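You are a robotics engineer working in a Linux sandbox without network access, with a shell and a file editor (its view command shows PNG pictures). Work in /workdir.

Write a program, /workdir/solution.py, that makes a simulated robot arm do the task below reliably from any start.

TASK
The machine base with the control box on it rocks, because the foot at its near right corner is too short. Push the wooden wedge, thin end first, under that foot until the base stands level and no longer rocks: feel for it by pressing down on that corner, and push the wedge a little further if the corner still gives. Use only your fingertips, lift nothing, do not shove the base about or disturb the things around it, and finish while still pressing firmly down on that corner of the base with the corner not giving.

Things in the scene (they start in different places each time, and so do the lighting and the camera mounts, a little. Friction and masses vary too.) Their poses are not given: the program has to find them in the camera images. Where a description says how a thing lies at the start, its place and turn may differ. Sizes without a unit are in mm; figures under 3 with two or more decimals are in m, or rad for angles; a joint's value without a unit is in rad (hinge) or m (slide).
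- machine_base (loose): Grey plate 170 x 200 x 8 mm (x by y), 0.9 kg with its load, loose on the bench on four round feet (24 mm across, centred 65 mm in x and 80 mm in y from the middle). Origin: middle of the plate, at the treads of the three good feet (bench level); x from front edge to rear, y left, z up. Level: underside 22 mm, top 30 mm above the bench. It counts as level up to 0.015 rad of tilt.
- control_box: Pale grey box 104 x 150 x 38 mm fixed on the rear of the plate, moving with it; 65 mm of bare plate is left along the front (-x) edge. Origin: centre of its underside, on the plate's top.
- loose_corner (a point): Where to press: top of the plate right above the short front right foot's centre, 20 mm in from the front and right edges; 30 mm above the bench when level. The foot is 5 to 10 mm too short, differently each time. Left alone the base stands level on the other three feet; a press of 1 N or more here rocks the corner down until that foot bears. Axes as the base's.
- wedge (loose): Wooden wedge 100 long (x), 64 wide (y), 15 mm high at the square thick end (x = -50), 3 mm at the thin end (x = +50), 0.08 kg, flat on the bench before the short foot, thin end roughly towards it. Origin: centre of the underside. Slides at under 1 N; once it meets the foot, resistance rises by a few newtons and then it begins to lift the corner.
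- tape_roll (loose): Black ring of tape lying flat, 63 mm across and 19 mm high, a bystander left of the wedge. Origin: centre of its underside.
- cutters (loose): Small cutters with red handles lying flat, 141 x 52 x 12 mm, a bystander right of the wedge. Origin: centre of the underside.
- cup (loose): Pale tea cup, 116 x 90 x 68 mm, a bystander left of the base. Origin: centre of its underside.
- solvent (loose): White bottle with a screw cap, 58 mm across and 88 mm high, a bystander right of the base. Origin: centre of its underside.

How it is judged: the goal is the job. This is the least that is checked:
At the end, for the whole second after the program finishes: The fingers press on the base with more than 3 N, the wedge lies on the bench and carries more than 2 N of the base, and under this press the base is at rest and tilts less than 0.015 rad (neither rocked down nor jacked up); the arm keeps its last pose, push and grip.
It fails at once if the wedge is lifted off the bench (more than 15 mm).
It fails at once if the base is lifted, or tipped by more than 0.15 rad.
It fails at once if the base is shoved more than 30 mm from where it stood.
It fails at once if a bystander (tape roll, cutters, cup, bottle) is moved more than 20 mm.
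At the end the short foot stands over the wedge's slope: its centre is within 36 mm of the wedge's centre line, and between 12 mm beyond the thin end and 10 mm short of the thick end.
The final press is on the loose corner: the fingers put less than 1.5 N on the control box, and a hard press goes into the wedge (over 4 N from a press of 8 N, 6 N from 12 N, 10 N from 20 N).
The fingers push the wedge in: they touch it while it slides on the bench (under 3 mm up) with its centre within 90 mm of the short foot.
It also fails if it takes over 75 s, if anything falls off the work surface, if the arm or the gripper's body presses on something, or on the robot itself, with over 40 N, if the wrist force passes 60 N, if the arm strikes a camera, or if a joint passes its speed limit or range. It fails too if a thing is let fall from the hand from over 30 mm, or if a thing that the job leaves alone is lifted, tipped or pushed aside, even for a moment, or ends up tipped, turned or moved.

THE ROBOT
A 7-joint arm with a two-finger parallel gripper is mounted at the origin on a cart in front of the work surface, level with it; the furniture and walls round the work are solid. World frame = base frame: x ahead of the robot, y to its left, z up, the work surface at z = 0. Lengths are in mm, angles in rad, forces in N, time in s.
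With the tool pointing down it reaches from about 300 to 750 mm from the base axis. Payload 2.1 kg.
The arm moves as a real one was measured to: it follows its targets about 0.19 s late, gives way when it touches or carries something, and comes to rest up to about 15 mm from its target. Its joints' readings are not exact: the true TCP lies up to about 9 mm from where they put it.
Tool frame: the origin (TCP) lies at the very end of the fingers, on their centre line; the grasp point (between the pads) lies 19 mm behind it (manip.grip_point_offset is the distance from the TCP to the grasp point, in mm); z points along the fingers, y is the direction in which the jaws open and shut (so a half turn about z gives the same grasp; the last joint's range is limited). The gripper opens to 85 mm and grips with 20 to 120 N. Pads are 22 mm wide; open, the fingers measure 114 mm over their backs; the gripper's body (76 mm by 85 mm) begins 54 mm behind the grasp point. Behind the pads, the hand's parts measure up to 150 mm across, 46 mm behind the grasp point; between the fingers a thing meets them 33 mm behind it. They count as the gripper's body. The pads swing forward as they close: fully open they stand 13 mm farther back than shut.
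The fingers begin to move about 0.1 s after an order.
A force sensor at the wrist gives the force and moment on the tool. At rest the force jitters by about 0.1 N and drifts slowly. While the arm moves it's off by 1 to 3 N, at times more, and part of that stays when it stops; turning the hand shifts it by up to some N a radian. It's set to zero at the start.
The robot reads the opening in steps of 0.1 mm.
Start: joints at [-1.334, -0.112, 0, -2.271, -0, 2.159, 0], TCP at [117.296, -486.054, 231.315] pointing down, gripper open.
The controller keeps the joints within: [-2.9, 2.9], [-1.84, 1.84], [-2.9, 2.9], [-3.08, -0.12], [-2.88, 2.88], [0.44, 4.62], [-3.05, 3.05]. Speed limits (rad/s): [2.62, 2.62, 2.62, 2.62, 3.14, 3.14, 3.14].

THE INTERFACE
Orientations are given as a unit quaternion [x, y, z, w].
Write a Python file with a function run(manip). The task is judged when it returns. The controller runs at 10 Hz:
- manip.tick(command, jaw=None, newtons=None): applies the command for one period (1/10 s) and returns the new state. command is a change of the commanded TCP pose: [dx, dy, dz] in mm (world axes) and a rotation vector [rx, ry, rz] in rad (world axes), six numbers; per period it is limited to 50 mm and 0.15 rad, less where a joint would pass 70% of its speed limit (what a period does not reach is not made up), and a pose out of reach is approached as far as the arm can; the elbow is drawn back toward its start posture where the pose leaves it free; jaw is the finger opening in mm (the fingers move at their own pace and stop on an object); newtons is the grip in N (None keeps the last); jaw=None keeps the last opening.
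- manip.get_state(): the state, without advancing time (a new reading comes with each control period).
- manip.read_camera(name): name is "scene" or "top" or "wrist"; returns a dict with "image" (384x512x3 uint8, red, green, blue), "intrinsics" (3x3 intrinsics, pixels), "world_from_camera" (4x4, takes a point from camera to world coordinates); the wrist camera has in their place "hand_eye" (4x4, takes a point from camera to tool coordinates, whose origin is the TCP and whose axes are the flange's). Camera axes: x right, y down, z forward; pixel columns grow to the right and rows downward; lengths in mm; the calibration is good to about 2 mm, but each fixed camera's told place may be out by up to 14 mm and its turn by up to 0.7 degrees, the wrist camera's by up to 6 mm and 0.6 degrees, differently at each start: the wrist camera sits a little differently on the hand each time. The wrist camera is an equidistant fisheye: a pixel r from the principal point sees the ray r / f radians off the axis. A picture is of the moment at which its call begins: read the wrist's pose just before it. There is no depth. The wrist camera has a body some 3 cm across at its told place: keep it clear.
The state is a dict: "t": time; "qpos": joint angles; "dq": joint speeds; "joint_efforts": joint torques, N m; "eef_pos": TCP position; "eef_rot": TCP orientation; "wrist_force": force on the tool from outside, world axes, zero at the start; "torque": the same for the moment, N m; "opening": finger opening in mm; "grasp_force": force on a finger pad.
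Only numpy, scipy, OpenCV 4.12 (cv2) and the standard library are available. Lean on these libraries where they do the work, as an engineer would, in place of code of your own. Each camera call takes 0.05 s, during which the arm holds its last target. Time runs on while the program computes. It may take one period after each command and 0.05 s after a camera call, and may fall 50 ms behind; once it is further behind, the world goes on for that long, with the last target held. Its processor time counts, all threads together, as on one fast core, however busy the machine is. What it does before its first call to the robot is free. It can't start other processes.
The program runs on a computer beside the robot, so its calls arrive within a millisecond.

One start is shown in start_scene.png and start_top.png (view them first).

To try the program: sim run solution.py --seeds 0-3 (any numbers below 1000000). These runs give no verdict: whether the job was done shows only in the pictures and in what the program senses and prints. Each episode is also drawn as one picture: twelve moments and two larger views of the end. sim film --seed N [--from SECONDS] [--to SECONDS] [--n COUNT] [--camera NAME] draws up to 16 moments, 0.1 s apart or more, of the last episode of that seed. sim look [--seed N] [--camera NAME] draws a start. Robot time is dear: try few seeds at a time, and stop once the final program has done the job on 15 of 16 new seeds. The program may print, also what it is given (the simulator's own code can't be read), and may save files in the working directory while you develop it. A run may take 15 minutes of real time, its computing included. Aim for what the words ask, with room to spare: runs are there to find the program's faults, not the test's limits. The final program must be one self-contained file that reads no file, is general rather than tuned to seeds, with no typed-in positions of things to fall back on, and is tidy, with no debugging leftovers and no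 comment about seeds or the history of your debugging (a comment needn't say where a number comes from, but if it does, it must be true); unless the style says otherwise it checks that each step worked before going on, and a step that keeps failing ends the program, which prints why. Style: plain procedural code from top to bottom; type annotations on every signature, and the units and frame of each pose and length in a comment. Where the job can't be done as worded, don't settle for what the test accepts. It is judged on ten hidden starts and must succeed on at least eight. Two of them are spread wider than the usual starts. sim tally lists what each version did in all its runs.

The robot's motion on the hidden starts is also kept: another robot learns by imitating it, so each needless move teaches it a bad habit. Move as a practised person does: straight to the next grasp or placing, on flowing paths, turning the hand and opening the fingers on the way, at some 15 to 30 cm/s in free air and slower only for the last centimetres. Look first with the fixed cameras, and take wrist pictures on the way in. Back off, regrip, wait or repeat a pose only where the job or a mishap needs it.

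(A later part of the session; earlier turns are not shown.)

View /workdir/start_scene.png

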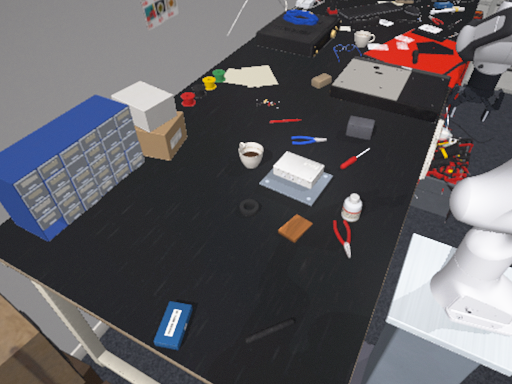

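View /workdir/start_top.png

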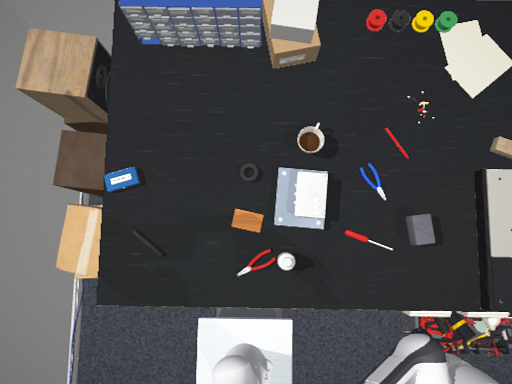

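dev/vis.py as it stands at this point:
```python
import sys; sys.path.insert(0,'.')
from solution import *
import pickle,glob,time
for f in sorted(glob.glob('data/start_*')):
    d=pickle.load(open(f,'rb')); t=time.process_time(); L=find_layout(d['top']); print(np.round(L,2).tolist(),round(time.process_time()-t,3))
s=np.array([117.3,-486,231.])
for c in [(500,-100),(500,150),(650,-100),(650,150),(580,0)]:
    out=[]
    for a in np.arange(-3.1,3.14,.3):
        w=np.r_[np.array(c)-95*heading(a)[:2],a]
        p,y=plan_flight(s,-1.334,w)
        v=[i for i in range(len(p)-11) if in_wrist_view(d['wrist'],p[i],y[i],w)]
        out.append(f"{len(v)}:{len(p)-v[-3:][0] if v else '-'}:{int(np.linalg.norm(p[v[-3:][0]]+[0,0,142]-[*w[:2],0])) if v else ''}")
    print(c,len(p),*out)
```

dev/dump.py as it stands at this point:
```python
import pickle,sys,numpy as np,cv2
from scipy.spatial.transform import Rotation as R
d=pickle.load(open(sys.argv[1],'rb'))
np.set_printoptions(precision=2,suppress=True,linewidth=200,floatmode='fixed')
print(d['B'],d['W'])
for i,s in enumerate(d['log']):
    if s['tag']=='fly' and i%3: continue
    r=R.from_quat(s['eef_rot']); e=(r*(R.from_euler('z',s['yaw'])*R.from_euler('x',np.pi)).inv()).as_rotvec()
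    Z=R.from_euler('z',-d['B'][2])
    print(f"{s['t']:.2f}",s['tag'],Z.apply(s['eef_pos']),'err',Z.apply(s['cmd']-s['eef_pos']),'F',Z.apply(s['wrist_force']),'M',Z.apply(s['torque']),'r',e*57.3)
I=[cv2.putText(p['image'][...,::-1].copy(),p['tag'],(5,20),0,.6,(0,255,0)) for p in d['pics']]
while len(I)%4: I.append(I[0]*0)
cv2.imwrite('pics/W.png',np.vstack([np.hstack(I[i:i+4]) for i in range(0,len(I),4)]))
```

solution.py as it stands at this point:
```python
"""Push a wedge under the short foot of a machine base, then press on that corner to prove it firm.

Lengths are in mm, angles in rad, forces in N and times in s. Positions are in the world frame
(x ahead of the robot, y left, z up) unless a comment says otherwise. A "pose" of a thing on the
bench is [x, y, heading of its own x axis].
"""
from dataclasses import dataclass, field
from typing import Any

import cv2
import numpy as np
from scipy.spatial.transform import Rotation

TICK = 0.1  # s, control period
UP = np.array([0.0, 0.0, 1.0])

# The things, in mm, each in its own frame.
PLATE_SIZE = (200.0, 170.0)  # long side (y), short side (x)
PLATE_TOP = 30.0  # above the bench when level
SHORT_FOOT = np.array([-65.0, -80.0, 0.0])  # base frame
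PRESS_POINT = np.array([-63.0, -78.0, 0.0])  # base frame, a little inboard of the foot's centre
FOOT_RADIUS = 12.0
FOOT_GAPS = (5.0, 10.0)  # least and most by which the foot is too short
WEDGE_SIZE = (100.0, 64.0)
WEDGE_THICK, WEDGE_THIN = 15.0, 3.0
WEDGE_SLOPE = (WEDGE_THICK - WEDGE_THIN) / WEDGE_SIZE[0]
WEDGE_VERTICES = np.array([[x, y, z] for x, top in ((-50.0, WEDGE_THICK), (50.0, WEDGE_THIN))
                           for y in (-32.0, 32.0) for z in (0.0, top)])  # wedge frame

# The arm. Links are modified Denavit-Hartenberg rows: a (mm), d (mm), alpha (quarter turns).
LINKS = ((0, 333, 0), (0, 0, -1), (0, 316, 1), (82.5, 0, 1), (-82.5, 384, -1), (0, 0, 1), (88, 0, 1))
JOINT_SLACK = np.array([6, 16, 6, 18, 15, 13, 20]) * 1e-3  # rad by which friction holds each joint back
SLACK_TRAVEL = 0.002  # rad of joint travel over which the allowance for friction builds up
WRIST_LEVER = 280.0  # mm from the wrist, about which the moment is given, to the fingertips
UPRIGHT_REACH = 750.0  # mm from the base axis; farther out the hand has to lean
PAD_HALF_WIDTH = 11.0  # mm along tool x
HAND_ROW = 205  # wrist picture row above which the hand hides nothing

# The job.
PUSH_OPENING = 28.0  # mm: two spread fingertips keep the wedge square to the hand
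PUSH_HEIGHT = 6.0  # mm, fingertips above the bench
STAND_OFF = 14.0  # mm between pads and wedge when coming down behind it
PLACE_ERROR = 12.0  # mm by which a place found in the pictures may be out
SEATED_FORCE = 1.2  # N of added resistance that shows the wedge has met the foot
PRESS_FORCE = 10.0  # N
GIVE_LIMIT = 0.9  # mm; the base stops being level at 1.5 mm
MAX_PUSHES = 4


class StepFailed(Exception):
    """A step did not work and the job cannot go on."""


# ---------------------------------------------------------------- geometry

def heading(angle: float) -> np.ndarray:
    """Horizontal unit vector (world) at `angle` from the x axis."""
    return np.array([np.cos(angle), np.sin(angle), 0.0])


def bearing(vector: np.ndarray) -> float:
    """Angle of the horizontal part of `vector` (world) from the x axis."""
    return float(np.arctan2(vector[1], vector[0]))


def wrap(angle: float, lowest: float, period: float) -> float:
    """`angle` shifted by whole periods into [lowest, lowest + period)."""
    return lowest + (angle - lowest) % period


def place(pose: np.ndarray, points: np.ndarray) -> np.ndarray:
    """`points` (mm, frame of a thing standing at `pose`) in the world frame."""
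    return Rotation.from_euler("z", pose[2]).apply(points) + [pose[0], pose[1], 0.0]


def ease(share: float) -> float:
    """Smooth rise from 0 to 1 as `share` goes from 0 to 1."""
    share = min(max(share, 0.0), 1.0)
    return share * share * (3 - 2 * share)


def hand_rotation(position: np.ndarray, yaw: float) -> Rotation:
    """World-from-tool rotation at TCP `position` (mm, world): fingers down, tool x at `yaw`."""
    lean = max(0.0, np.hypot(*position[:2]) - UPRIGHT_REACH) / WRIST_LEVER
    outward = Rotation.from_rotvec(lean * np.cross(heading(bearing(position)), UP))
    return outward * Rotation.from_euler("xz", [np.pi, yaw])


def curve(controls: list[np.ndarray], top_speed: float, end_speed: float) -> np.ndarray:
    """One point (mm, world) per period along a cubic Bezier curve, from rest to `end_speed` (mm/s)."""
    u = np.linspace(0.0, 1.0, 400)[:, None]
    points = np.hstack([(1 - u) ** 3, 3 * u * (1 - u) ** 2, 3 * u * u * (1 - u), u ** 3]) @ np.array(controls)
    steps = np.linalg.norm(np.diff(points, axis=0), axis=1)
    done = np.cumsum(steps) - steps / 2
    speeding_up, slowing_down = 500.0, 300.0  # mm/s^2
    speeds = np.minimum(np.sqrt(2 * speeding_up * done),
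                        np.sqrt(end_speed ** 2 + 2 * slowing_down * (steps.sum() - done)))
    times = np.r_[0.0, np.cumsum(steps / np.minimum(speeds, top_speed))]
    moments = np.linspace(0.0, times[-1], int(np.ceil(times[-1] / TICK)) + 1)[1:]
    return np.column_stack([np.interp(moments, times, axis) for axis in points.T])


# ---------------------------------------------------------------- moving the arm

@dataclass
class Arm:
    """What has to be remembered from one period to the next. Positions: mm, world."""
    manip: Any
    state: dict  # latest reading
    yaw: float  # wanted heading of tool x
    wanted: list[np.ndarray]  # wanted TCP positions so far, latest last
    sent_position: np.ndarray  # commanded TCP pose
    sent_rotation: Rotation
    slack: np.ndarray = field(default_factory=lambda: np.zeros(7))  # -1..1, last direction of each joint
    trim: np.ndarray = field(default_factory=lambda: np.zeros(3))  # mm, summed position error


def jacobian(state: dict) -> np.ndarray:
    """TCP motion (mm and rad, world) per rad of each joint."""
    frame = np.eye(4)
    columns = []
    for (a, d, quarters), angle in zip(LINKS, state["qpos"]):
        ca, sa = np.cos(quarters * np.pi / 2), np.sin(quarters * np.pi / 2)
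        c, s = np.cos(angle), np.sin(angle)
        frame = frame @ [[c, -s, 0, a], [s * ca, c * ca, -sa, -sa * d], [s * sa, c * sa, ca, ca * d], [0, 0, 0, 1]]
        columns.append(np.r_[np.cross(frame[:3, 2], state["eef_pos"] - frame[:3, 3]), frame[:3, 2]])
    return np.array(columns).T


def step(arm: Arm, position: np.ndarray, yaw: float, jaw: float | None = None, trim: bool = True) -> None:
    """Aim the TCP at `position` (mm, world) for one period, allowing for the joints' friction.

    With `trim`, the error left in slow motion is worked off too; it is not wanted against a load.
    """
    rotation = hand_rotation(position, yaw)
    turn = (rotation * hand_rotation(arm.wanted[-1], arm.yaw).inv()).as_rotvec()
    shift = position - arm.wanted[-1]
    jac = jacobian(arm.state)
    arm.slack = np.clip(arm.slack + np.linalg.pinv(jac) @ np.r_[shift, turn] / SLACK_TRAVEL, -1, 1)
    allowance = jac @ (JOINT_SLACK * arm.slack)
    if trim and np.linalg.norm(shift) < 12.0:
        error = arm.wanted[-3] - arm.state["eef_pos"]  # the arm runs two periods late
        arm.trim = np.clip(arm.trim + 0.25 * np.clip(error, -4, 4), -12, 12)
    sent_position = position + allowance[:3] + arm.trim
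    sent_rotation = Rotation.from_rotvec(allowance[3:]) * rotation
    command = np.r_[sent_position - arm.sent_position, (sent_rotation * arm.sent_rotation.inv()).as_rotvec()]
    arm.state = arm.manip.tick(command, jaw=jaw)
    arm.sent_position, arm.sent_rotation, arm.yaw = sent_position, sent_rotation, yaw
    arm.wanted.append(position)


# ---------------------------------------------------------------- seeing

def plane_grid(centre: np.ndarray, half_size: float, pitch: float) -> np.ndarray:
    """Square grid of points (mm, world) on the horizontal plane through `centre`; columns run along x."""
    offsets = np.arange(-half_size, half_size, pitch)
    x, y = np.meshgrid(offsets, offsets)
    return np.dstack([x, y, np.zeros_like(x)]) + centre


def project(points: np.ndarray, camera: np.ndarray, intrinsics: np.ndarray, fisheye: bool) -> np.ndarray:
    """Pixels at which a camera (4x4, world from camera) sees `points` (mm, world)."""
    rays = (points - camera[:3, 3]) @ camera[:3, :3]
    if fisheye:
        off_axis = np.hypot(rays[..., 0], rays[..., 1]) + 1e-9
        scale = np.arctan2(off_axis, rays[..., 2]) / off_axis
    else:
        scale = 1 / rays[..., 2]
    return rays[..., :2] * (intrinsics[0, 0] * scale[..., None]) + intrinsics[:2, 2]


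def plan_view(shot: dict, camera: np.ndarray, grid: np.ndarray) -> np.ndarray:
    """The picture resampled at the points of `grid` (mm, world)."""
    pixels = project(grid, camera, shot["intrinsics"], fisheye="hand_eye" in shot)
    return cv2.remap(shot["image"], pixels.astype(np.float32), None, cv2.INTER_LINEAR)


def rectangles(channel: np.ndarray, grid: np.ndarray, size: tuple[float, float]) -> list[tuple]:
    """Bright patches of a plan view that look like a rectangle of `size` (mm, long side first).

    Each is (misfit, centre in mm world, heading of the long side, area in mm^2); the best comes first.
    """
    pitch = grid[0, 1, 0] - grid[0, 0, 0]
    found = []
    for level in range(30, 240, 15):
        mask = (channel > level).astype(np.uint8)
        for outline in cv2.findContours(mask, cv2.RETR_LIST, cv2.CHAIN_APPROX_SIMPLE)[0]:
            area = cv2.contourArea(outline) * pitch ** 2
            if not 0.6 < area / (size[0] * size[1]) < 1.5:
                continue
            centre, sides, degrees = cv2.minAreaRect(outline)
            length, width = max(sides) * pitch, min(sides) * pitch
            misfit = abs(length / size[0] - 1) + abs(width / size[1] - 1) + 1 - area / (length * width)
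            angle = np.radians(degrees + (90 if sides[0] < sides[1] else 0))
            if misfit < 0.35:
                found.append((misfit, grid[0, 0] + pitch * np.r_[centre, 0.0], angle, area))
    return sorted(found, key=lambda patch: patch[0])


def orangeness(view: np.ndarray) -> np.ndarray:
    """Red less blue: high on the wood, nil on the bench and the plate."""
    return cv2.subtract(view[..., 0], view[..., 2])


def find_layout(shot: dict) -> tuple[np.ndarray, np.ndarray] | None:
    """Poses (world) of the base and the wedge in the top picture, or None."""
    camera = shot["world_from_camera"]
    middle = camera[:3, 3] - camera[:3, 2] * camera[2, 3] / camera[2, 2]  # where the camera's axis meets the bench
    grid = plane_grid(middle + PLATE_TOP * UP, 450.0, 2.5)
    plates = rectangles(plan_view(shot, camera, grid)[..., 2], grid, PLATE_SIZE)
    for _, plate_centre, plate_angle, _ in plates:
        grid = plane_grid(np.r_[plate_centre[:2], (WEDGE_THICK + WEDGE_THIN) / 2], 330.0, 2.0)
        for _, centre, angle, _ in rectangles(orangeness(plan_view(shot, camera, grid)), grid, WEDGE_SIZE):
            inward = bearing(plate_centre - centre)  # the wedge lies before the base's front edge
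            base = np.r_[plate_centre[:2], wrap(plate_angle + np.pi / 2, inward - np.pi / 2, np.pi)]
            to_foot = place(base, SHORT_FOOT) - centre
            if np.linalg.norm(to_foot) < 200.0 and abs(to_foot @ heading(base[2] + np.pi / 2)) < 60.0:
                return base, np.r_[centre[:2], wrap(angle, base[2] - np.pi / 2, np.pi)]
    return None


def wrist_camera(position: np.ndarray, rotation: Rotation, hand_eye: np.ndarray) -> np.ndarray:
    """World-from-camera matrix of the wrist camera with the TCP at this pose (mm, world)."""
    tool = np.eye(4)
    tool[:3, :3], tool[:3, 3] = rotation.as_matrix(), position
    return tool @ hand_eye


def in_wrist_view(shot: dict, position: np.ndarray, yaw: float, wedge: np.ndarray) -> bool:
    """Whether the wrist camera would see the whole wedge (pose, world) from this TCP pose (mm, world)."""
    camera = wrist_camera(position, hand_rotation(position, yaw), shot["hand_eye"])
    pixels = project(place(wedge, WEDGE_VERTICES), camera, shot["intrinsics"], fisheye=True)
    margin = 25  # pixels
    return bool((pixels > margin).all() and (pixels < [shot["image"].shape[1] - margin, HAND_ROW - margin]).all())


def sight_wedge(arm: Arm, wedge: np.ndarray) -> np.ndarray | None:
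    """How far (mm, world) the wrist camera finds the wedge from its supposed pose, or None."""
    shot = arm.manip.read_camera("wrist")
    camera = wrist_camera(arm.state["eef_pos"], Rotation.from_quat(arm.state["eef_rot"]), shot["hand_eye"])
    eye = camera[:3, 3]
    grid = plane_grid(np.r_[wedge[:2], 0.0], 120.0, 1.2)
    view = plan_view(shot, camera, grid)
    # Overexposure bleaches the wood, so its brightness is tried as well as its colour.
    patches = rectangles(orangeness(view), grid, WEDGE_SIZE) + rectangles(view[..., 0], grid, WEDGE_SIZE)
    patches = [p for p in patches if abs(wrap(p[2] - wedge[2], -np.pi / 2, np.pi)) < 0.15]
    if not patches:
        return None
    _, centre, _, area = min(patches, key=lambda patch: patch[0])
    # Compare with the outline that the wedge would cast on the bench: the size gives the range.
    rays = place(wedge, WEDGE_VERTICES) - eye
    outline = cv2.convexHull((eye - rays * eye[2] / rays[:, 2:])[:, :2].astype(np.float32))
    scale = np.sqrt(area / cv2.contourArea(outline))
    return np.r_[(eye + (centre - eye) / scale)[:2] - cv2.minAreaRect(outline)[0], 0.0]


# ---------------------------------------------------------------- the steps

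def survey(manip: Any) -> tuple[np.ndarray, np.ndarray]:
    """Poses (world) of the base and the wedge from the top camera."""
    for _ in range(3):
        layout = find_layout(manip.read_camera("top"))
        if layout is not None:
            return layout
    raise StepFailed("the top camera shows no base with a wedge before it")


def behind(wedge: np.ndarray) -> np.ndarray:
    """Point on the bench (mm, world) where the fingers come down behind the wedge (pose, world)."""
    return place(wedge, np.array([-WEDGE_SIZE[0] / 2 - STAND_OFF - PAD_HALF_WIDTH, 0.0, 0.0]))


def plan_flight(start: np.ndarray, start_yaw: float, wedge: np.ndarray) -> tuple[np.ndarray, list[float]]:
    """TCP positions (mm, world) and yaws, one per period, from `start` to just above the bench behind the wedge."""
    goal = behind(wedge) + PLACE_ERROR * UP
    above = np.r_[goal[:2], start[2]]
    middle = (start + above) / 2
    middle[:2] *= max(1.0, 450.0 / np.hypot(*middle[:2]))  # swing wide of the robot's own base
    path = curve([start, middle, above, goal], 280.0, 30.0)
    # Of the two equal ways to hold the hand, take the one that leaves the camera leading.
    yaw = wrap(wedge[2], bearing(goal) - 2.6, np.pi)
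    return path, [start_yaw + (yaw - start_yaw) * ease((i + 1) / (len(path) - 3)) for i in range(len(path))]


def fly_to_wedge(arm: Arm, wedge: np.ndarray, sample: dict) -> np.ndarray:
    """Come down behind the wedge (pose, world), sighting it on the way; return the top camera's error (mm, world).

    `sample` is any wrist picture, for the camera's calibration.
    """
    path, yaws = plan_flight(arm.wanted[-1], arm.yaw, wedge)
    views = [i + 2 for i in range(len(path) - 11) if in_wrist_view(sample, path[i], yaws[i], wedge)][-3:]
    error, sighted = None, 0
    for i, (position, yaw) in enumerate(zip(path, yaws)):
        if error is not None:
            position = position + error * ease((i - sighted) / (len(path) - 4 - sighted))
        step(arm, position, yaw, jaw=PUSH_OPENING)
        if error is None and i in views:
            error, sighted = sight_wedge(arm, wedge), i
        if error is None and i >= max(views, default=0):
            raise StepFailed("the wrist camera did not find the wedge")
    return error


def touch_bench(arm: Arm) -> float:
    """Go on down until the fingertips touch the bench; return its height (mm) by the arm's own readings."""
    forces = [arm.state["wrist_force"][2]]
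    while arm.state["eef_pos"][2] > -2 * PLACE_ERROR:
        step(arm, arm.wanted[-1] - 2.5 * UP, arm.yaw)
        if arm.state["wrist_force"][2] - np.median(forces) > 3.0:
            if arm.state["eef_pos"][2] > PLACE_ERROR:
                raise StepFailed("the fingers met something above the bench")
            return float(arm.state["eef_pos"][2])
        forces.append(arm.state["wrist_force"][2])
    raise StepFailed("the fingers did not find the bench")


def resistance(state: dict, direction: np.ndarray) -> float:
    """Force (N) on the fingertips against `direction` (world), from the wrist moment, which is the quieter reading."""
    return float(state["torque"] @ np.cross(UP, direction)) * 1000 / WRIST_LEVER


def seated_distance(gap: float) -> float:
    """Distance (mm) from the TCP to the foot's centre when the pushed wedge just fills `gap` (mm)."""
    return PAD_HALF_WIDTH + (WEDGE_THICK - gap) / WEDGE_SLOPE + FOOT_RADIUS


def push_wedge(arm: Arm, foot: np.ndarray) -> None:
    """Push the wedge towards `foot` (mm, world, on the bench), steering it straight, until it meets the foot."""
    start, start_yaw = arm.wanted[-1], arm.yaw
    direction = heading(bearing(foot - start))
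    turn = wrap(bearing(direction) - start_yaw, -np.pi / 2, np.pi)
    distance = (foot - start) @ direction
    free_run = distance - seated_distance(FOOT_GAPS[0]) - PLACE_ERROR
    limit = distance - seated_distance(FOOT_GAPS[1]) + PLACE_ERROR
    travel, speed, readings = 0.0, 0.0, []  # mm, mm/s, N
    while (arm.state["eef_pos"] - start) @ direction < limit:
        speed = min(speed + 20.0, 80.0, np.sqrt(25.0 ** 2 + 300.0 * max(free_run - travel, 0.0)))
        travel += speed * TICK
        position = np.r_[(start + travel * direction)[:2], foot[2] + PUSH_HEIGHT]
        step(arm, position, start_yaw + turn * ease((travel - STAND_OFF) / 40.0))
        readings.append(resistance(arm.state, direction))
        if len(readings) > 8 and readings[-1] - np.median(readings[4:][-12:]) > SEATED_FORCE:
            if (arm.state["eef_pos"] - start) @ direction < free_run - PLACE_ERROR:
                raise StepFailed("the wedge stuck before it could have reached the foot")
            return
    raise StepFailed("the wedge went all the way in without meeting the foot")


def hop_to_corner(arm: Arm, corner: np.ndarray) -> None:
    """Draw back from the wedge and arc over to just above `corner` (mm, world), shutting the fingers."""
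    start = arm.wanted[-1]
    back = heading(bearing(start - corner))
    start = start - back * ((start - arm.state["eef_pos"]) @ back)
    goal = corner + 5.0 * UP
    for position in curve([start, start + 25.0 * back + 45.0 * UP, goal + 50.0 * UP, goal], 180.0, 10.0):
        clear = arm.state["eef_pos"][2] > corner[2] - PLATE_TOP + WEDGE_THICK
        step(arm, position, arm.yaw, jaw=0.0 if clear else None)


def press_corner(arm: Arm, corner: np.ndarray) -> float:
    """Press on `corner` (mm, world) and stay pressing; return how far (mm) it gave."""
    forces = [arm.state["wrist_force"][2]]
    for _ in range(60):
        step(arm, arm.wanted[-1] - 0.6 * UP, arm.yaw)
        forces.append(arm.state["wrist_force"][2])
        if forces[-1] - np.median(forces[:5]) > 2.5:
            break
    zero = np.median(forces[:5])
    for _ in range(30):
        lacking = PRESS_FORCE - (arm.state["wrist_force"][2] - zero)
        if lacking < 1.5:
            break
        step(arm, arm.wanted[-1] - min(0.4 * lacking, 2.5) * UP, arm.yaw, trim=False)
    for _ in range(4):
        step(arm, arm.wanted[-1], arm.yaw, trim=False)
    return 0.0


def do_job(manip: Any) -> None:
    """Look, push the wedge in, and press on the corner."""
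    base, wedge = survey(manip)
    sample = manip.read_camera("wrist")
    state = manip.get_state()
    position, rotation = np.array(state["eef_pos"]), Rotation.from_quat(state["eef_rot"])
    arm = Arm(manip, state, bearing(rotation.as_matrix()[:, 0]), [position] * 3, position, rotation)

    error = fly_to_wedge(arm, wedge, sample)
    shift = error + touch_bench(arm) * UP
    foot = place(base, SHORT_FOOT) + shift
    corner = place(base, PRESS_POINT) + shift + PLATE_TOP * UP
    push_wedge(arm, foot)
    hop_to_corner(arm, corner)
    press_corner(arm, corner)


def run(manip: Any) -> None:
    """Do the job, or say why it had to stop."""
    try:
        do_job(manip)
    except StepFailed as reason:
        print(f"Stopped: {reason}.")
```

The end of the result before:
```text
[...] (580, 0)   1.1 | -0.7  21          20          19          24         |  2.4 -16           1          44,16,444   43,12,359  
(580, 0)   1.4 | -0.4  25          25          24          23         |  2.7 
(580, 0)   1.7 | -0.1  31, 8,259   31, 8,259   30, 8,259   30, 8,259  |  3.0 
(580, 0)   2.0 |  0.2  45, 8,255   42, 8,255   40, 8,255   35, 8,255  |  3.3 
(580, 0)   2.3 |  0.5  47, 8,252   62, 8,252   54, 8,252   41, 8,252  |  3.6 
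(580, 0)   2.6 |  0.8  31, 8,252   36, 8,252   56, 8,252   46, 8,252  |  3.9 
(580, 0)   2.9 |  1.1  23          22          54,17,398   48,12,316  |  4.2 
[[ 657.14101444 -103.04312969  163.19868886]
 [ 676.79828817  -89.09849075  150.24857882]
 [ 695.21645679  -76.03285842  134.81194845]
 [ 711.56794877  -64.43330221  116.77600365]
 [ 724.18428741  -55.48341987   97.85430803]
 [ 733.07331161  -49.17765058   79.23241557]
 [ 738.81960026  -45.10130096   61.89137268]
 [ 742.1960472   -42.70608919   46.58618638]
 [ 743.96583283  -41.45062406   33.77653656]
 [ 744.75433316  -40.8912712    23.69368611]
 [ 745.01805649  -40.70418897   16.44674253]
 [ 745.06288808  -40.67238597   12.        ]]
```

```bash
cd /workdir; python3 - <<'E'
s=open('solution.py').read()
def sub(a,b,new):
    global s
    i=s.index(a); j=s.index(b,i); s=s[:i]+new+s[j:]
s=s.replace("from scipy.spatial.transform","from scipy.interpolate import BPoly\nfrom scipy.spatial.transform")
sub('    """One point (mm, world) per period','    steps = np.linalg','''    """One point (mm, world) per period along a Bezier curve, from rest to `end_speed` (mm/s)."""
    points = BPoly(np.array(controls)[:, None], [0.0, 1.0])(np.linspace(0.0, 1.0, 400))
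''')
sub('def in_wrist_view','def sight_wedge','''def view_score(shot: dict, position: np.ndarray, yaw: float, wedge: np.ndarray) -> float:
    """How well the wrist camera sees the wedge (pose, world) from this TCP pose (mm, world): whole, and near."""
    camera = wrist_camera(position, hand_rotation(position, yaw), shot["hand_eye"])
    vertices = place(wedge, WEDGE_VERTICES)
    pixels = project(vertices, camera, shot["intrinsics"], fisheye=True)
    margin = min(pixels.min(), ([shot["image"].shape[1], HAND_ROW] - pixels).min())
    return min(margin, 40.0) - np.linalg.norm(vertices.mean(axis=0) - camera[:3, 3]) / 10


''')
sub('def plan_flight','def touch_bench','''def plan_flight(start: np.ndarray, start_yaw: float, wedge: np.ndarray) -> tuple[np.ndarray, list[float]]:
    """TCP positions (mm, world) and yaws, one per period, from `start` to just above the bench behind the wedge."""
    goal = behind(wedge) + PLACE_ERROR * UP
    above = np.r_[goal[:2], FLIGHT_HEIGHT]
    middle = (start + above) / 2
    middle[:2] *= max(1.0, 450.0 / np.hypot(*middle[:2]))  # swing wide of the robot's own base
    path = curve([start, middle, above, above, goal], 280.0, 30.0)
    # Of the two equal ways to hold the hand, take the one nearer the way it is held now, and
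    # turn in the later part of the flight: then the wedge passes through the camera's view.
    turn = wrap(wedge[2], bearing(goal) - 2.6, np.pi) - start_yaw
    shares = np.linspace(0.0, 1.0, len(path))
    return path, [start_yaw + turn * ease((share - 0.3) / 0.63) for share in shares]


def fly_to_wedge(arm: Arm, wedge: np.ndarray, sample: dict) -> np.ndarray:
    """Come down behind the wedge (pose, world), sighting it on the way; return the top camera's error (mm, world).

    `sample` is any wrist picture, for the camera's calibration.
    """
    path, yaws = plan_flight(arm.wanted[-1], arm.yaw, wedge)
    best_view = max(range(len(path) // 2 - 4, len(path) - 9), key=lambda i: view_score(sample, path[i], yaws[i], wedge))
    look = best_view + LAG + 1
    for position, yaw in zip(path[:look], yaws):
        step(arm, position, yaw, jaw=PUSH_OPENING)
    error = sight_wedge(arm, wedge)
    path, yaws = path[look:], yaws[look:]
    if error is None:  # stop with the camera right above the wedge and look again
        start, start_yaw, yaw = arm.wanted[-1], arm.yaw, yaws[-1]
        over = np.r_[wedge[:2], FLIGHT_HEIGHT] + 68.0 * heading(yaw)
        detour = curve([start, np.r_[start[:2], FLIGHT_HEIGHT], over], 100.0, 0.0)
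        for i, position in enumerate([*detour, over, over, over]):
            step(arm, position, start_yaw + (yaw - start_yaw) * ease(i / len(detour)))
        error = sight_wedge(arm, wedge)
        if error is None:
            raise StepFailed("the wrist camera did not find the wedge")
        path = curve([over, np.r_[path[-1][:2], FLIGHT_HEIGHT], path[-1]], 200.0, 30.0)
        yaws = [yaw] * len(path)
    for i, (position, yaw) in enumerate(zip(path, yaws)):
        step(arm, position + error * ease((i + 1) / (len(path) - 2)), yaw)
    return error


''')
s=s.replace("HAND_ROW = 205","HAND_ROW = 210").replace("PUSH_OPENING =","FLIGHT_HEIGHT = 190.0  # mm, well above everything round the base\nPUSH_OPENING =",1)
s=s.replace("WRIST_LEVER =","LAG = 2  # periods by which the arm follows late\nWRIST_LEVER =",1)
s=s.replace('arm.wanted[-3] - arm.state["eef_pos"]  # the arm runs two periods late','arm.wanted[-1 - LAG] - arm.state["eef_pos"]').replace("[position] * 3","[position] * (LAG + 1)")
open('solution.py','w').write(s)
E
cat > dev/vis.py <<'E'
import sys; sys.path.insert(0,'.')
from solution import *
import pickle,glob,time
d=pickle.load(open(sorted(glob.glob('data/start_*'))[0],'rb')); shot=d['wrist']
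s=np.array([117.3,-486,231.])
for c in [(500,-100),(500,150),(650,-100),(650,150),(580,0)]:
    out=[]
    for a in np.arange(-3.1,3.14,.3):
        w=np.r_[np.array(c)-95*heading(a)[:2],a]; t=time.process_time()
        p,y=plan_flight(s,-1.334,w)
        b=max(range(len(p)//2-4,len(p)-9),key=lambda i:view_score(shot,p[i],y[i],w)); t=time.process_time()-t
        cam=wrist_camera(p[b],hand_rotation(p[b],y[b]),shot['hand_eye']); r=np.linalg.norm(place(w,WEDGE_VERTICES).mean(0)-cam[:3,3])
        out.append(f"{view_score(shot,p[b],y[b],w)+r/10:.0f}:{len(p)-b}:{r:.0f}")
    print(c,len(p),round(t,3),*out)
print(p[-12:].round())
E
python3 dev/vis.py
cat > dev/wrap.py <<'E'

import pickle as _pk, sys as _sys
_run=run; _step=step; _LOG=[]; _PICS=[]; _X={}
def step(arm,position,yaw,jaw=None,trim=True):
    _step(arm,position,yaw,jaw,trim); _X['arm']=arm
    _LOG.append(dict(arm.state,cmd=arm.sent_position,rcmd=arm.sent_rotation,want=position,yaw=yaw,trim=arm.trim,tag=_sys._getframe(1).f_code.co_name))
def _rec(name):
    f=globals()[name]
    def g(*a,**k):
        r=f(*a,**k); _X.setdefault(name,[]).append((r,[x for x in a if isinstance(x,(np.ndarray,float))])); return r
    globals()[name]=g
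class _P:
    def __init__(s,m): s.m=m; s.tick=m.tick; s.get_state=m.get_state
    def read_camera(s,n):
        st=s.m.get_state(); r=s.m.read_camera(n); _PICS.append(dict(r,state=st,tag=n)); return r
def after(manip): pass
def run(manip):
    for n in ('survey','sight_wedge','touch_bench','push_wedge','press_corner'): _rec(n)
    p=_P(manip)
    try:
        _run(p); _X['t_end']=manip.get_state()['t']; p.read_camera('wrist'); after(p)
    finally:
        _X.pop('arm',None)
        k=int(abs(_PICS[0]['world_from_camera'][0,3])*1000)%100000
        import glob; fn=f'/workdir/data/run_{len(glob.glob("/workdir/data/run_*")):03d}_{k}.pkl'
        _pk.dump(dict(log=_LOG,pics=_PICS,X=_X),open(fn,'wb')); print(fn)
        np.set_printoptions(precision=2,suppress=True)
        for n in ('sight_wedge','touch_bench','press_corner'): print(n,[r[0] for r in _X.get(n,[])])
E
cat > dev/dump.py <<'E'
import pickle,sys,numpy as np,cv2
from scipy.spatial.transform import Rotation as R
d=pickle.load(open(sys.argv[1],'rb')); X=d['X']; B,W=X['survey'][0][0]
np.set_printoptions(precision=1,suppress=True,linewidth=200,floatmode='fixed')
foot=X['push_wedge'][0][1][0] if 'push_wedge' in X else np.zeros(3)
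Z=R.from_euler('z',-B[2]); L=d['log']; print(B,W)
for i,s in enumerate(L):
    if s['tag'].startswith('fly') and i%3 and L[min(i+6,len(L)-1)]['tag'].startswith('fly'): continue
    if len(sys.argv)>2 and not any(s['tag'].startswith(t) for t in sys.argv[2:]): continue
    e=(R.from_quat(s['eef_rot'])*(R.from_euler('z',s['yaw'])*R.from_euler('x',np.pi)).inv()).as_rotvec()
    print(f"{s['t']:.2f}",s['tag'][:5],Z.apply(s['eef_pos']-foot),f"z{s['eef_pos'][2]-foot[2]:.2f}",'e',Z.apply(s['eef_pos']-L[max(i-2,0)]['want']),'tr',Z.apply(s['trim']),'F',Z.apply(s['wrist_force']),f"{s['wrist_force'][2]:.2f}",'M',Z.apply(s['torque'])[:2]/.28,'r',Z.apply(e)*57.3)
E
cat > dev/pics.py <<'E'
import pickle,sys,numpy as np,cv2
I=[]
for f in sys.argv[1:]:
    P=[p for p in pickle.load(open(f,'rb'))['pics'] if p['tag']=='wrist'][1:]
    I+=[cv2.putText(p['image'][...,::-1].copy(),f[9:12],(5,20),0,.6,(0,255,0)) for p in (P[0],P[-1])]
while len(I)%4: I.append(I[0]*0)
cv2.imwrite('pics/W.png',np.vstack([np.hstack(I[i:i+4]) for i in range(0,len(I),4)]))
E
```

```text
(500, -100) 34 0.004 40:19:387 39:19:384 40:14:325 40:15:331 40:15:332 40:15:335 40:15:339 40:16:352 40:16:361 40:16:366 40:15:366 38:10:293 35:10:294 34:10:291 34:10:294 37:10:293 40:10:289 40:10:286 40:10:289 38:10:287 39:17:366
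(500, 150) 40 0.003 40:18:377 40:19:388 40:20:398 40:21:414 40:14:321 40:14:321 40:14:323 40:15:333 40:15:339 40:16:358 40:16:370 40:16:383 40:16:392 20:10:290 21:10:288 23:10:291 30:10:290 37:10:286 40:10:288 40:10:286 37:10:284
(650, -100) 39 0.004 40:10:274 27:10:281 40:14:322 40:15:330 40:16:341 40:17:358 40:17:370 40:18:388 40:18:401 40:18:415 40:18:422 40:17:417 29:10:289 29:10:290 33:10:287 38:10:288 40:10:285 40:10:288 40:10:282 40:10:280 39:10:274
(650, 150) 44 0.005 40:10:272 40:10:272 27:10:278 40:14:318 40:14:319 40:15:330 40:15:336 40:16:352 40:17:376 40:18:397 40:18:412 39:17:415 33:17:425 20:10:288 22:10:288 28:10:286 35:10:287 40:10:284 40:10:286 40:10:282 40:10:274
(580, 0) 38 0.004 40:20:400 39:21:417 35:22:427 40:15:326 40:15:330 40:15:332 40:16:345 40:16:354 40:16:361 40:16:372 40:16:384 40:16:392 26:10:287 24:10:292 29:10:287 34:10:286 40:10:288 40:10:285 40:10:288 39:10:286 40:18:382
[[675. -90. 173.]
 [696. -75. 164.]
 [716. -61. 150.]
 [731. -51. 129.]
 [739. -45. 106.]
 [743. -42.  84.]
 [744. -41.  65.]
 [745. -41.  48.]
 [745. -41.  35.]
 [745. -41.  24.]
 [745. -41.  17.]
 [745. -41.  12.]]
```

```bash
cd /workdir; cat solution.py dev/wrap.py > dev/t.py; sim run dev/t.py --seeds 0-1; python3 dev/dump.py data/run_000*; python3 dev/pics.py data/run_00[01]*
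```

View /workdir/pics/W.png

```text
seed 0: ran (12.89 s, 0.09 s of it while the program computed)
  peaks (forces smoothed over 0.04 s; joint_speed as a share of its limit): {'wrist_N': 16.36, 'joint_speed': 0.42}
  printed:
    /workdir/data/run_000_37891.pkl
    sight_wedge [array([ 6.65, -4.33,  0.  ])]
    touch_bench [4.733172344243537]
    press_corner [0.0]
seed 1: ran (14.0 s)
  peaks (forces smoothed over 0.04 s; joint_speed as a share of its limit): {'wrist_N': 19.01, 'joint_speed': 0.25}
  printed:
    /workdir/data/run_001_27773.pkl
    sight_wedge [array([ 15.73, -30.  ,   0.  ])]
    touch_bench [3.066408470700752]
    press_corner [0.0]
seed 0 drawn, picture: /workdir/pics/film_11_0.png
seed 1 drawn, picture: /workdir/pics/film_11_1.png
2 run
[510.8 118.7  -3.3] [691.1 156.4  -3.2]
0.29 fly_t [355.7 740.2 225.8] z225.83 e [2.9 3.9 0.2] tr [0.0 0.0 0.0] F [0.1 0.2 0.1] 0.05 M [ 0.0 -0.1] r [-0.1 -0.0  0.0]
0.59 fly_t [342.7 726.4 222.0] z221.97 e [-4.7 -2.1 -3.3] tr [-0.0  0.0  0.0] F [ 1.5  0.5 -0.7] -0.71 M [ 0.2 -0.1] r [-0.5 -0.4 -0.1]
0.89 fly_t [303.1 678.7 219.1] z219.09 e [-10.6  -2.8  -3.6] tr [-0.0  0.0  0.0] F [ 0.7  1.2 -1.1] -1.09 M [0.2 0.0] r [-0.9 -0.5  0.1]
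1.19 fly_t [253.0 607.4 216.5] z216.53 e [-12.2  -6.3  -2.4] tr [-0.0  0.0  0.0] F [-0.4 -0.2 -0.1] -0.14 M [-0.0  0.1] r [-0.7 -0.6  0.3]
1.49 fly_t [208.5 537.5 213.0] z213.01 e [-8.2 -8.4 -2.1] tr [-0.0  0.0  0.0] F [-0.2 -0.7  0.2] 0.20 M [-0.0  0.1] r [-0.4 -0.7  0.2]
1.79 fly_t [164.7 469.8 210.1] z210.12 e [-3.5 -8.3 -1.2] tr [-0.0  0.0  0.0] F [ 1.3 -0.4 -0.6] -0.61 M [-0.1 -0.0] r [ 0.3 -0.4 -1.2]
2.09 fly_t [115.4 403.2 210.1] z210.13 e [-4.3 -7.1  2.9] tr [-0.0  0.0  0.0] F [ 0.0 -0.3  0.0] 0.01 M [-0.1 -0.0] r [ 0.5  0.6 -4.1]
2.39 fly_t [ 70.5 335.4 206.9] z206.87 e [-0.7 -7.1  4.1] tr [-0.0  0.0  0.0] F [ 0.6  0.7 -0.5] -0.54 M [-0.1 -0.1] r [ 0.6  0.6 -5.7]
2.69 fly_t [ 23.4 268.1 202.8] z202.80 e [ 0.8 -6.6  5.2] tr [-0.0  0.0  0.0] F [ 0.8  0.2 -0.1] -0.13 M [-0.1 -0.2] r [ 0.7  1.1 -6.6]
3.04 fly_t [-25.8 188.0 191.7] z191.67 e [ -0.0 -19.0   0.5] tr [-0.0  0.0  0.0] F [ 0.3 -0.7  1.0] 1.02 M [-0.5 -0.0] r [ 0.4  0.7 -5.2]
3.34 fly_t [-65.8 132.1 184.5] z184.54 e [ 8.6 -7.6  2.7] tr [-0.0  0.0  0.0] F [ 0.1  1.3 -0.4] -0.41 M [ 0.0 -0.1] r [ 0.1  0.6 -6.2]
3.64 fly_t [-111.8   67.6  169.1] z169.13 e [11.9 -6.4  4.0] tr [-0.0  0.0  0.0] F [ 1.4  0.2 -1.1] -1.06 M [-0.1 -0.2] r [-0.1  0.4 -5.1]
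3.94 fly_t [-147.9   13.8  109.5] z109.53 e [ 18.8  -4.3 -13.3] tr [-0.0  0.0  0.0] F [ 0.8 -1.5 -1.1] -1.13 M [-0.3 -0.2] r [-1.4  2.3 -3.2]
4.04 fly_t [-152.7    5.7   79.0] z78.97 e [ 21.2  -3.6 -21.4] tr [-0.0  0.0  0.0] F [ 0.7 -0.6  0.1] 0.14 M [-0.3 -0.4] r [-1.8  3.2 -2.4]
4.14 fly_t [-156.2    4.9   52.4] z52.40 e [ 21.4  -0.7 -26.2] tr [-0.0  0.0  0.0] F [ 0.3  1.2 -1.5] -1.53 M [-0.1 -0.6] r [-1.9  3.8 -1.6]
4.24 fly_t [-158.8    7.3   31.7] z31.65 e [ 20.4   3.1 -27.8] tr [-0.0  0.0  0.0] F [ 0.2  0.9 -0.5] -0.45 M [ 0.1 -0.6] r [-1.9  4.2 -0.7]
4.34 fly_t [-161.9    9.7   17.2] z17.24 e [ 18.2   5.9 -25.9] tr [-1.0 -0.0  1.0] F [ 1.3  0.9 -1.8] -1.81 M [ 0.1 -0.8] r [-1.8  4.7  0.1]
4.44 fly_t [-168.3   11.1   10.6] z10.63 e [ 12.2   7.3 -19.1] tr [-1.9 -0.9  2.0] F [ 0.6  0.5 -1.0] -0.96 M [ 0.1 -0.7] r [-1.8  5.7  0.1]
4.54 fly_t [-175.3   11.7    9.4] z9.42 e [ 5.4  7.9 -9.9] tr [-2.7 -2.0  3.0] F [ 0.1 -0.1 -0.4] -0.43 M [ 0.1 -0.6] r [-1.6  6.5 -0.1]
4.64 touch [-179.2   10.9    8.8] z8.82 e [ 1.4  7.1 -3.0] tr [-3.5 -3.2  4.0] F [ 0.2  0.4 -0.1] -0.05 M [ 0.2 -0.7] r [-1.6  6.9 -0.4]
4.74 touch [-181.0    9.2    7.5] z7.50 e [-0.3  5.4  0.2] tr [-4.0 -4.3  4.8] F [0.4 0.6 0.1] 0.07 M [ 0.1 -0.7] r [-1.6  7.1 -0.6]
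4.84 touch [-181.7    7.2    5.8] z5.82 e [-1.0  3.4  1.0] tr [-4.0 -5.3  4.7] F [ 0.6  0.4 -0.1] -0.06 M [ 0.1 -0.8] r [-1.6  7.1 -0.8]
4.94 touch [-182.1    5.5    3.8] z3.83 e [-1.4  1.7  1.6] tr [-3.7 -6.2  4.4] F [0.3 0.0 0.2] 0.20 M [ 0.1 -0.8] r [-1.6  7.1 -1.0]
5.04 touch [-182.2    4.2    1.4] z1.41 e [-1.5  0.4  1.6] tr [-3.4 -6.6  4.1] F [ 0.6  0.5 -0.2] -0.17 M [ 0.0 -0.8] r [-1.5  7.2 -1.2]
5.14 touch [-182.5    3.6    0.1] z0.14 e [-1.9 -0.2  2.9] tr [-3.0 -6.7  3.6] F [2.6 1.8 2.7] 2.70 M [ 1.5 -1.9] r [-1.5  7.2 -1.3]
5.24 touch [-182.7    3.5    0.0] z0.00 e [-2.0 -0.3  5.2] tr [-2.5 -6.6  2.9] F [4.2 2.4 6.3] 6.32 M [ 2.2 -3.9] r [-1.4  7.2 -1.4]
5.34 push_ [-182.8    3.4   -0.1] z-0.09 e [-2.1 -0.4  7.6] tr [-2.5 -6.6  2.9] F [5.6 3.8 9.3] 9.34 M [ 4.0 -5.0] r [-1.4  7.2 -1.4]
5.44 push_ [-181.9    1.5    1.0] z1.02 e [-1.2 -2.3 11.3] tr [-2.0 -6.5  1.9] F [0.5 0.8 0.0] 0.04 M [ 0.2 -0.8] r [-1.9  6.9 -1.5]
5.54 push_ [-178.4   -3.0    2.3] z2.31 e [ 0.3 -6.7 -3.7] tr [-1.7 -6.0  0.9] F [0.3 0.5 0.5] 0.51 M [ 0.3 -0.7] r [-2.5  6.3 -1.6]
5.64 push_ [-172.7   -7.8    2.9] z2.94 e [  2.0 -11.5  -3.1] tr [-1.7 -4.9  1.8] F [1.0 0.3 0.1] 0.05 M [ 0.1 -0.6] r [-2.6  5.4 -1.2]
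5.74 push_ [-165.5  -11.0    2.9] z2.85 e [  3.2 -14.6  -3.1] tr [-1.8 -4.0  2.6] F [0.3 0.1 0.6] 0.61 M [-0.1 -0.6] r [-2.3  4.2  0.4]
5.84 push_ [-158.6   -9.7    2.7] z2.71 e [  2.1 -13.1  -3.3] tr [-2.2 -3.0  3.4] F [ 0.2  0.1 -0.4] -0.41 M [-0.0 -0.4] r [-1.7  2.9  2.2]
5.94 push_ [-152.8   -5.3    2.9] z2.87 e [-0.1 -8.5 -3.1] tr [-2.3 -2.0  4.2] F [-0.3  0.3 -0.1] -0.10 M [ 0.1 -0.2] r [-1.0  1.5  3.0]
6.04 push_ [-149.5   -3.3    4.1] z4.08 e [-4.8 -6.3 -1.9] tr [-2.1 -1.0  5.0] F [-0.5  0.4  0.0] 0.02 M [0.0 0.1] r [-0.9  1.0  2.4]
6.14 push_ [-144.6   -2.8    5.6] z5.56 e [-7.9 -5.6 -0.4] tr [-1.3  0.2  5.5] F [ 0.4  0.3 -0.2] -0.16 M [0.0 0.2] r [-0.7  0.6  1.0]
6.24 push_ [-137.8   -3.1    7.2] z7.21 e [-9.0 -5.8  1.2] tr [-0.4  1.4  5.6] F [ 0.7  0.6 -0.1] -0.06 M [0.0 0.0] r [-0.5  0.3  0.3]
6.34 push_ [-131.2   -3.6    8.5] z8.50 e [-8.5 -6.2  2.5] tr [0.4 2.5 5.3] F [0.7 0.2 0.2] 0.16 M [-0.0  0.0] r [-0.4  0.2  0.1]
6.44 push_ [-125.3   -3.4    9.3] z9.26 e [-7.1 -5.8  3.3] tr [1.2 3.7 4.7] F [ 0.7  0.0 -0.4] -0.38 M [-0.2 -0.0] r [-0.3  0.1  0.1]
6.54 push_ [-120.6   -2.2    9.3] z9.32 e [-4.8 -4.6  3.3] tr [2.0 4.8 3.9] F [0.7 0.6 0.0] 0.03 M [-0.0 -0.1] r [-0.2  0.1  0.1]
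6.64 push_ [-116.8   -0.6    9.0] z8.96 e [-3.5 -3.0  3.0] tr [2.8 5.9 3.0] F [0.1 0.2 0.4] 0.40 M [-0.1  0.1] r [-0.1  0.1  0.0]
6.74 push_ [-113.3    0.8    8.4] z8.43 e [-2.5 -1.5  2.4] tr [3.7 6.7 2.3] F [0.2 0.2 0.4] 0.43 M [-0.2  0.1] r [-0.1  0.1  0.0]
6.84 push_ [-109.7    1.9    7.7] z7.71 e [-1.4 -0.4  1.7] tr [4.3 7.1 1.7] F [0.0 0.3 0.5] 0.49 M [-0.1  0.1] r [-0.1  0.1  0.0]
6.94 push_ [-106.1    2.4    7.0] z6.97 e [-0.3  0.2  1.0] tr [4.7 7.2 1.2] F [0.2 0.1 0.6] 0.59 M [-0.0  0.1] r [-0.1  0.1  0.1]
7.04 push_ [-102.6    2.5    6.4] z6.36 e [0.7 0.4 0.4] tr [4.8 7.1 1.0] F [0.2 0.5 0.4] 0.40 M [-0.1  0.2] r [-0.0  0.1  0.1]
7.14 push_ [-99.4   2.3   6.1] z6.06 e [1.4 0.2 0.1] tr [4.6 7.0 0.9] F [ 0.4 -0.1  0.9] 0.93 M [-0.0  0.1] r [0.0 0.1 0.2]
7.24 push_ [-96.4   2.0   5.9] z5.89 e [ 1.9 -0.1 -0.1] tr [4.2 7.0 0.9] F [ 0.0 -0.1 -0.0] -0.05 M [-0.0  0.2] r [0.1 0.1 0.3]
7.34 push_ [-93.6   1.6   5.9] z5.88 e [ 2.2 -0.4 -0.1] tr [3.8 7.0 0.9] F [-0.3  0.4  0.3] 0.26 M [0.0 0.1] r [0.1 0.1 0.4]
7.44 push_ [-91.2   1.5   5.8] z5.84 e [ 2.1 -0.5 -0.2] tr [3.2 7.1 1.0] F [ 0.4 -0.0 -0.0] -0.03 M [-0.1  0.0] r [0.1 0.1 0.5]
7.54 push_ [-89.0   1.5   5.9] z5.86 e [ 1.8 -0.4 -0.1] tr [2.7 7.2 1.0] F [-0.0 -0.2  0.1] 0.09 M [-0.1  0.2] r [0.2 0.2 0.5]
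7.64 push_ [-87.0   1.8   5.8] z5.84 e [ 1.3 -0.0 -0.2] tr [2.2 7.3 1.0] F [0.1 0.1 0.0] 0.03 M [-0.2  0.1] r [0.2 0.2 0.5]
7.74 push_ [-85.0   2.1   5.8] z5.83 e [ 0.8  0.3 -0.2] tr [1.9 7.3 1.1] F [ 0.2 -0.2  0.1] 0.07 M [-0.2  0.1] r [0.3 0.2 0.6]
7.84 push_ [-83.1   2.4   5.8] z5.83 e [ 0.2  0.7 -0.2] tr [1.7 7.2 1.1] F [-0.0 -0.0  0.3] 0.28 M [-0.1  0.1] r [0.3 0.2 0.6]
7.94 push_ [-81.0   2.6   5.8] z5.80 e [-0.2  0.9 -0.2] tr [1.7 7.0 1.2] F [0.2 0.0 0.3] 0.35 M [-0.1  0.1] r [0.4 0.2 0.7]
8.04 push_ [-78.7   2.7   5.7] z5.74 e [-0.4  1.1 -0.3] tr [1.7 6.8 1.2] F [0.2 0.1 0.0] 0.04 M [-0.1  0.1] r [0.4 0.2 0.8]
8.14 push_ [-76.4   2.7   5.7] z5.73 e [-0.6  1.1 -0.3] tr [1.8 6.5 1.3] F [0.4 0.3 0.2] 0.24 M [-0.1  0.1] r [0.5 0.3 0.9]
8.24 push_ [-73.8   2.5   5.7] z5.70 e [-0.5  0.9 -0.3] tr [1.9 6.3 1.3] F [0.2 0.2 0.4] 0.40 M [-0.1 -0.0] r [0.5 0.3 1.0]
8.34 push_ [-71.2   2.2   5.7] z5.70 e [-0.4  0.7 -0.3] tr [2.1 6.0 1.4] F [0.4 0.6 0.7] 0.67 M [-0.1  0.1] r [0.5 0.3 1.0]
8.44 push_ [-68.5   1.9   5.7] z5.69 e [-0.2  0.5 -0.3] tr [2.2 5.8 1.5] F [0.3 0.5 0.0] 0.04 M [-0.0  0.2] r [0.5 0.2 1.1]
8.54 push_ [-66.9   1.8   5.7] z5.72 e [-1.1  0.4 -0.3] tr [2.2 5.7 1.6] F [-1.7  0.2 -0.8] -0.85 M [-0.0  1.9] r [0.5 0.4 1.1]
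8.64 hop_t [-66.4   2.0   5.7] z5.73 e [-3.1  0.7 -0.3] tr [2.5 5.6 1.6] F [-1.9  0.2 -0.7] -0.71 M [-0.5  2.5] r [0.5 0.7 1.1]
8.74 hop_t [-66.9   3.1   5.8] z5.80 e [-6.1  1.9 -0.2] tr [3.3 5.4 1.7] F [ 0.1 -0.3 -0.1] -0.07 M [-0.3 -0.1] r [0.5 0.7 1.0]
8.84 hop_t [-70.8   4.2   9.4] z9.42 e [-2.6  3.0  1.0] tr [4.4 4.9 1.7] F [ 0.6  0.1 -1.2] -1.23 M [-0.1 -0.1] r [0.4 1.0 0.8]
8.94 hop_t [-71.7   5.1  17.6] z17.64 e [-1.2  4.0  2.5] tr [4.4 4.9 1.7] F [ 1.0  1.2 -0.5] -0.45 M [ 0.1 -0.2] r [0.3 0.8 0.4]
9.04 hop_t [-68.5   4.7  26.9] z26.91 e [2.2 3.6 0.4] tr [4.4 4.9 1.7] F [0.3 0.9 0.2] 0.16 M [ 0.1 -0.1] r [ 0.2  0.3 -0.0]
9.14 hop_t [-64.1   2.0  37.8] z37.78 e [-0.2  0.7 -2.7] tr [4.4 4.9 1.7] F [-0.8  0.5  0.4] 0.41 M [0.0 0.0] r [-0.2  0.5 -0.1]
9.24 hop_t [-54.3  -1.4  48.5] z48.48 e [-3.1 -2.8 -3.0] tr [4.4 4.9 1.7] F [-0.2 -0.0  0.0] 0.03 M [-0.1  0.0] r [-0.3  0.5 -0.0]
9.34 hop_t [-39.4  -3.6  56.3] z56.30 e [-3.5 -5.1 -1.8] tr [4.4 4.9 1.7] F [-0.1 -0.3  0.6] 0.57 M [-0.2 -0.1] r [-0.1  0.3  0.2]
9.44 hop_t [-23.6  -4.6  59.4] z59.41 e [-2.9 -6.3 -0.2] tr [5.2 6.1 2.2] F [ 1.0 -0.5  1.8] 1.78 M [-0.2 -0.3] r [0.1 0.1 0.4]
9.54 hop_t [-9.3 -3.8 56.9] z56.90 e [-0.8 -5.7  0.8] tr [6.0 7.2 2.2] F [ 0.6 -0.2  0.4] 0.40 M [-0.2 -0.2] r [ 0.2 -0.1  0.6]
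9.64 hop_t [ 4.5  0.1 46.1] z46.14 e [ 5.9 -1.8 -3.0] tr [6.3 8.3 2.1] F [-1.0  0.8  1.0] 1.04 M [-0.3 -0.2] r [ 0.5 -0.8  0.7]
9.74 hop_t [15.8  5.7 31.7] z31.66 e [ 14.5   3.7 -10.5] tr [5.2 8.8 2.8] F [ 1.1  0.5 -0.8] -0.79 M [-0.1 -0.3] r [ 0.9 -1.6  0.7]
9.84 press [17.8  7.2 28.4] z28.40 e [15.8  5.2 -8.9] tr [4.2 8.3 3.8] F [ 0.6 -0.4  2.0] 1.98 M [-0.8 -0.1] r [ 0.9 -1.4  0.7]
9.94 press [17.7  7.3 28.3] z28.26 e [15.7  5.3 -6.7] tr [3.3 7.6 4.8] F [ 1.7 -0.9  5.2] 5.22 M [-1.2 -1.5] r [ 0.8 -1.4  0.7]
10.04 press [17.7  7.3 28.2] z28.24 e [15.7  5.3 -6.2] tr [3.3 7.6 4.8] F [ 1.9 -0.7  5.3] 5.31 M [-1.0 -1.6] r [ 0.8 -1.4  0.7]
10.14 press [17.6  7.3 28.3] z28.28 e [15.6  5.3 -5.5] tr [3.3 7.6 4.8] F [ 2.5 -0.6  5.2] 5.24 M [-1.0 -2.1] r [ 0.8 -1.4  0.7]
10.24 press [17.6  7.3 28.3] z28.31 e [15.6  5.3 -3.0] tr [3.3 7.6 4.8] F [ 3.1 -0.5  5.3] 5.31 M [-1.0 -2.7] r [ 0.8 -1.4  0.7]
10.34 press [17.5  7.2 28.3] z28.34 e [15.5  5.2 -0.5] tr [3.3 7.6 4.8] F [ 3.6 -0.5  5.2] 5.17 M [-0.9 -3.3] r [ 0.8 -1.4  0.7]
10.44 press [17.5  7.3 28.3] z28.28 e [15.5  5.3  2.0] tr [3.3 7.6 4.8] F [ 4.5 -0.4  6.4] 6.35 M [-0.7 -4.2] r [ 0.8 -1.3  0.7]
10.54 press [17.5  7.2 28.2] z28.22 e [15.5  5.2  4.4] tr [3.3 7.6 4.8] F [ 5.2 -0.1  7.3] 7.28 M [-0.5 -5.0] r [ 0.8 -1.3  0.7]
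10.64 press [17.4  7.2 28.1] z28.14 e [15.4  5.2  6.8] tr [3.3 7.6 4.8] F [6.0 0.2 8.1] 8.14 M [-0.3 -5.8] r [ 0.9 -1.3  0.7]
10.74 press [17.4  7.2 28.2] z28.15 e [15.4  5.2  9.1] tr [3.3 7.6 4.8] F [6.6 0.3 8.9] 8.91 M [-0.2 -6.4] r [ 0.9 -1.3  0.7]
10.84 press [17.3  7.2 28.1] z28.11 e [15.3  5.2 10.9] tr [3.3 7.6 4.8] F [7.1 0.3 9.5] 9.49 M [-0.1 -6.9] r [ 0.9 -1.3  0.7]
10.94 press [17.3  7.2 28.1] z28.10 e [15.3  5.2 12.5] tr [3.3 7.6 4.8] F [7.5 0.4 9.9] 9.93 M [ 0.1 -7.3] r [ 0.9 -1.3  0.7]
11.04 press [17.3  7.2 28.1] z28.07 e [15.3  5.2 13.7] tr [3.3 7.6 4.8] F [ 7.9  0.5 10.3] 10.33 M [ 0.2 -7.6] r [ 0.9 -1.3  0.8]
11.14 press [17.3  7.2 28.1] z28.05 e [15.3  5.2 14.6] tr [3.3 7.6 4.8] F [ 8.2  0.6 10.7] 10.66 M [ 0.3 -7.9] r [ 0.9 -1.3  0.8]
11.24 press [17.3  7.2 28.0] z28.02 e [15.3  5.2 15.4] tr [3.3 7.6 4.8] F [ 8.3  0.6 10.7] 10.73 M [ 0.3 -8.0] r [ 0.9 -1.3  0.8]
11.34 press [17.3  7.2 28.0] z28.02 e [15.3  5.2 16.1] tr [3.3 7.6 4.8] F [ 8.3  0.5 10.8] 10.78 M [ 0.3 -8.1] r [ 0.9 -1.2  0.8]
11.44 press [17.3  7.2 28.1] z28.05 e [15.3  5.2 16.1] tr [3.3 7.6 4.8] F [ 8.4  0.6 10.7] 10.72 M [ 0.2 -8.1] r [ 0.9 -1.2  0.8]
11.54 press [17.3  7.2 28.0] z28.03 e [15.3  5.2 16.1] tr [3.3 7.6 4.8] F [ 8.4  0.6 10.7] 10.75 M [ 0.2 -8.1] r [ 1.0 -1.2  0.8]
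```

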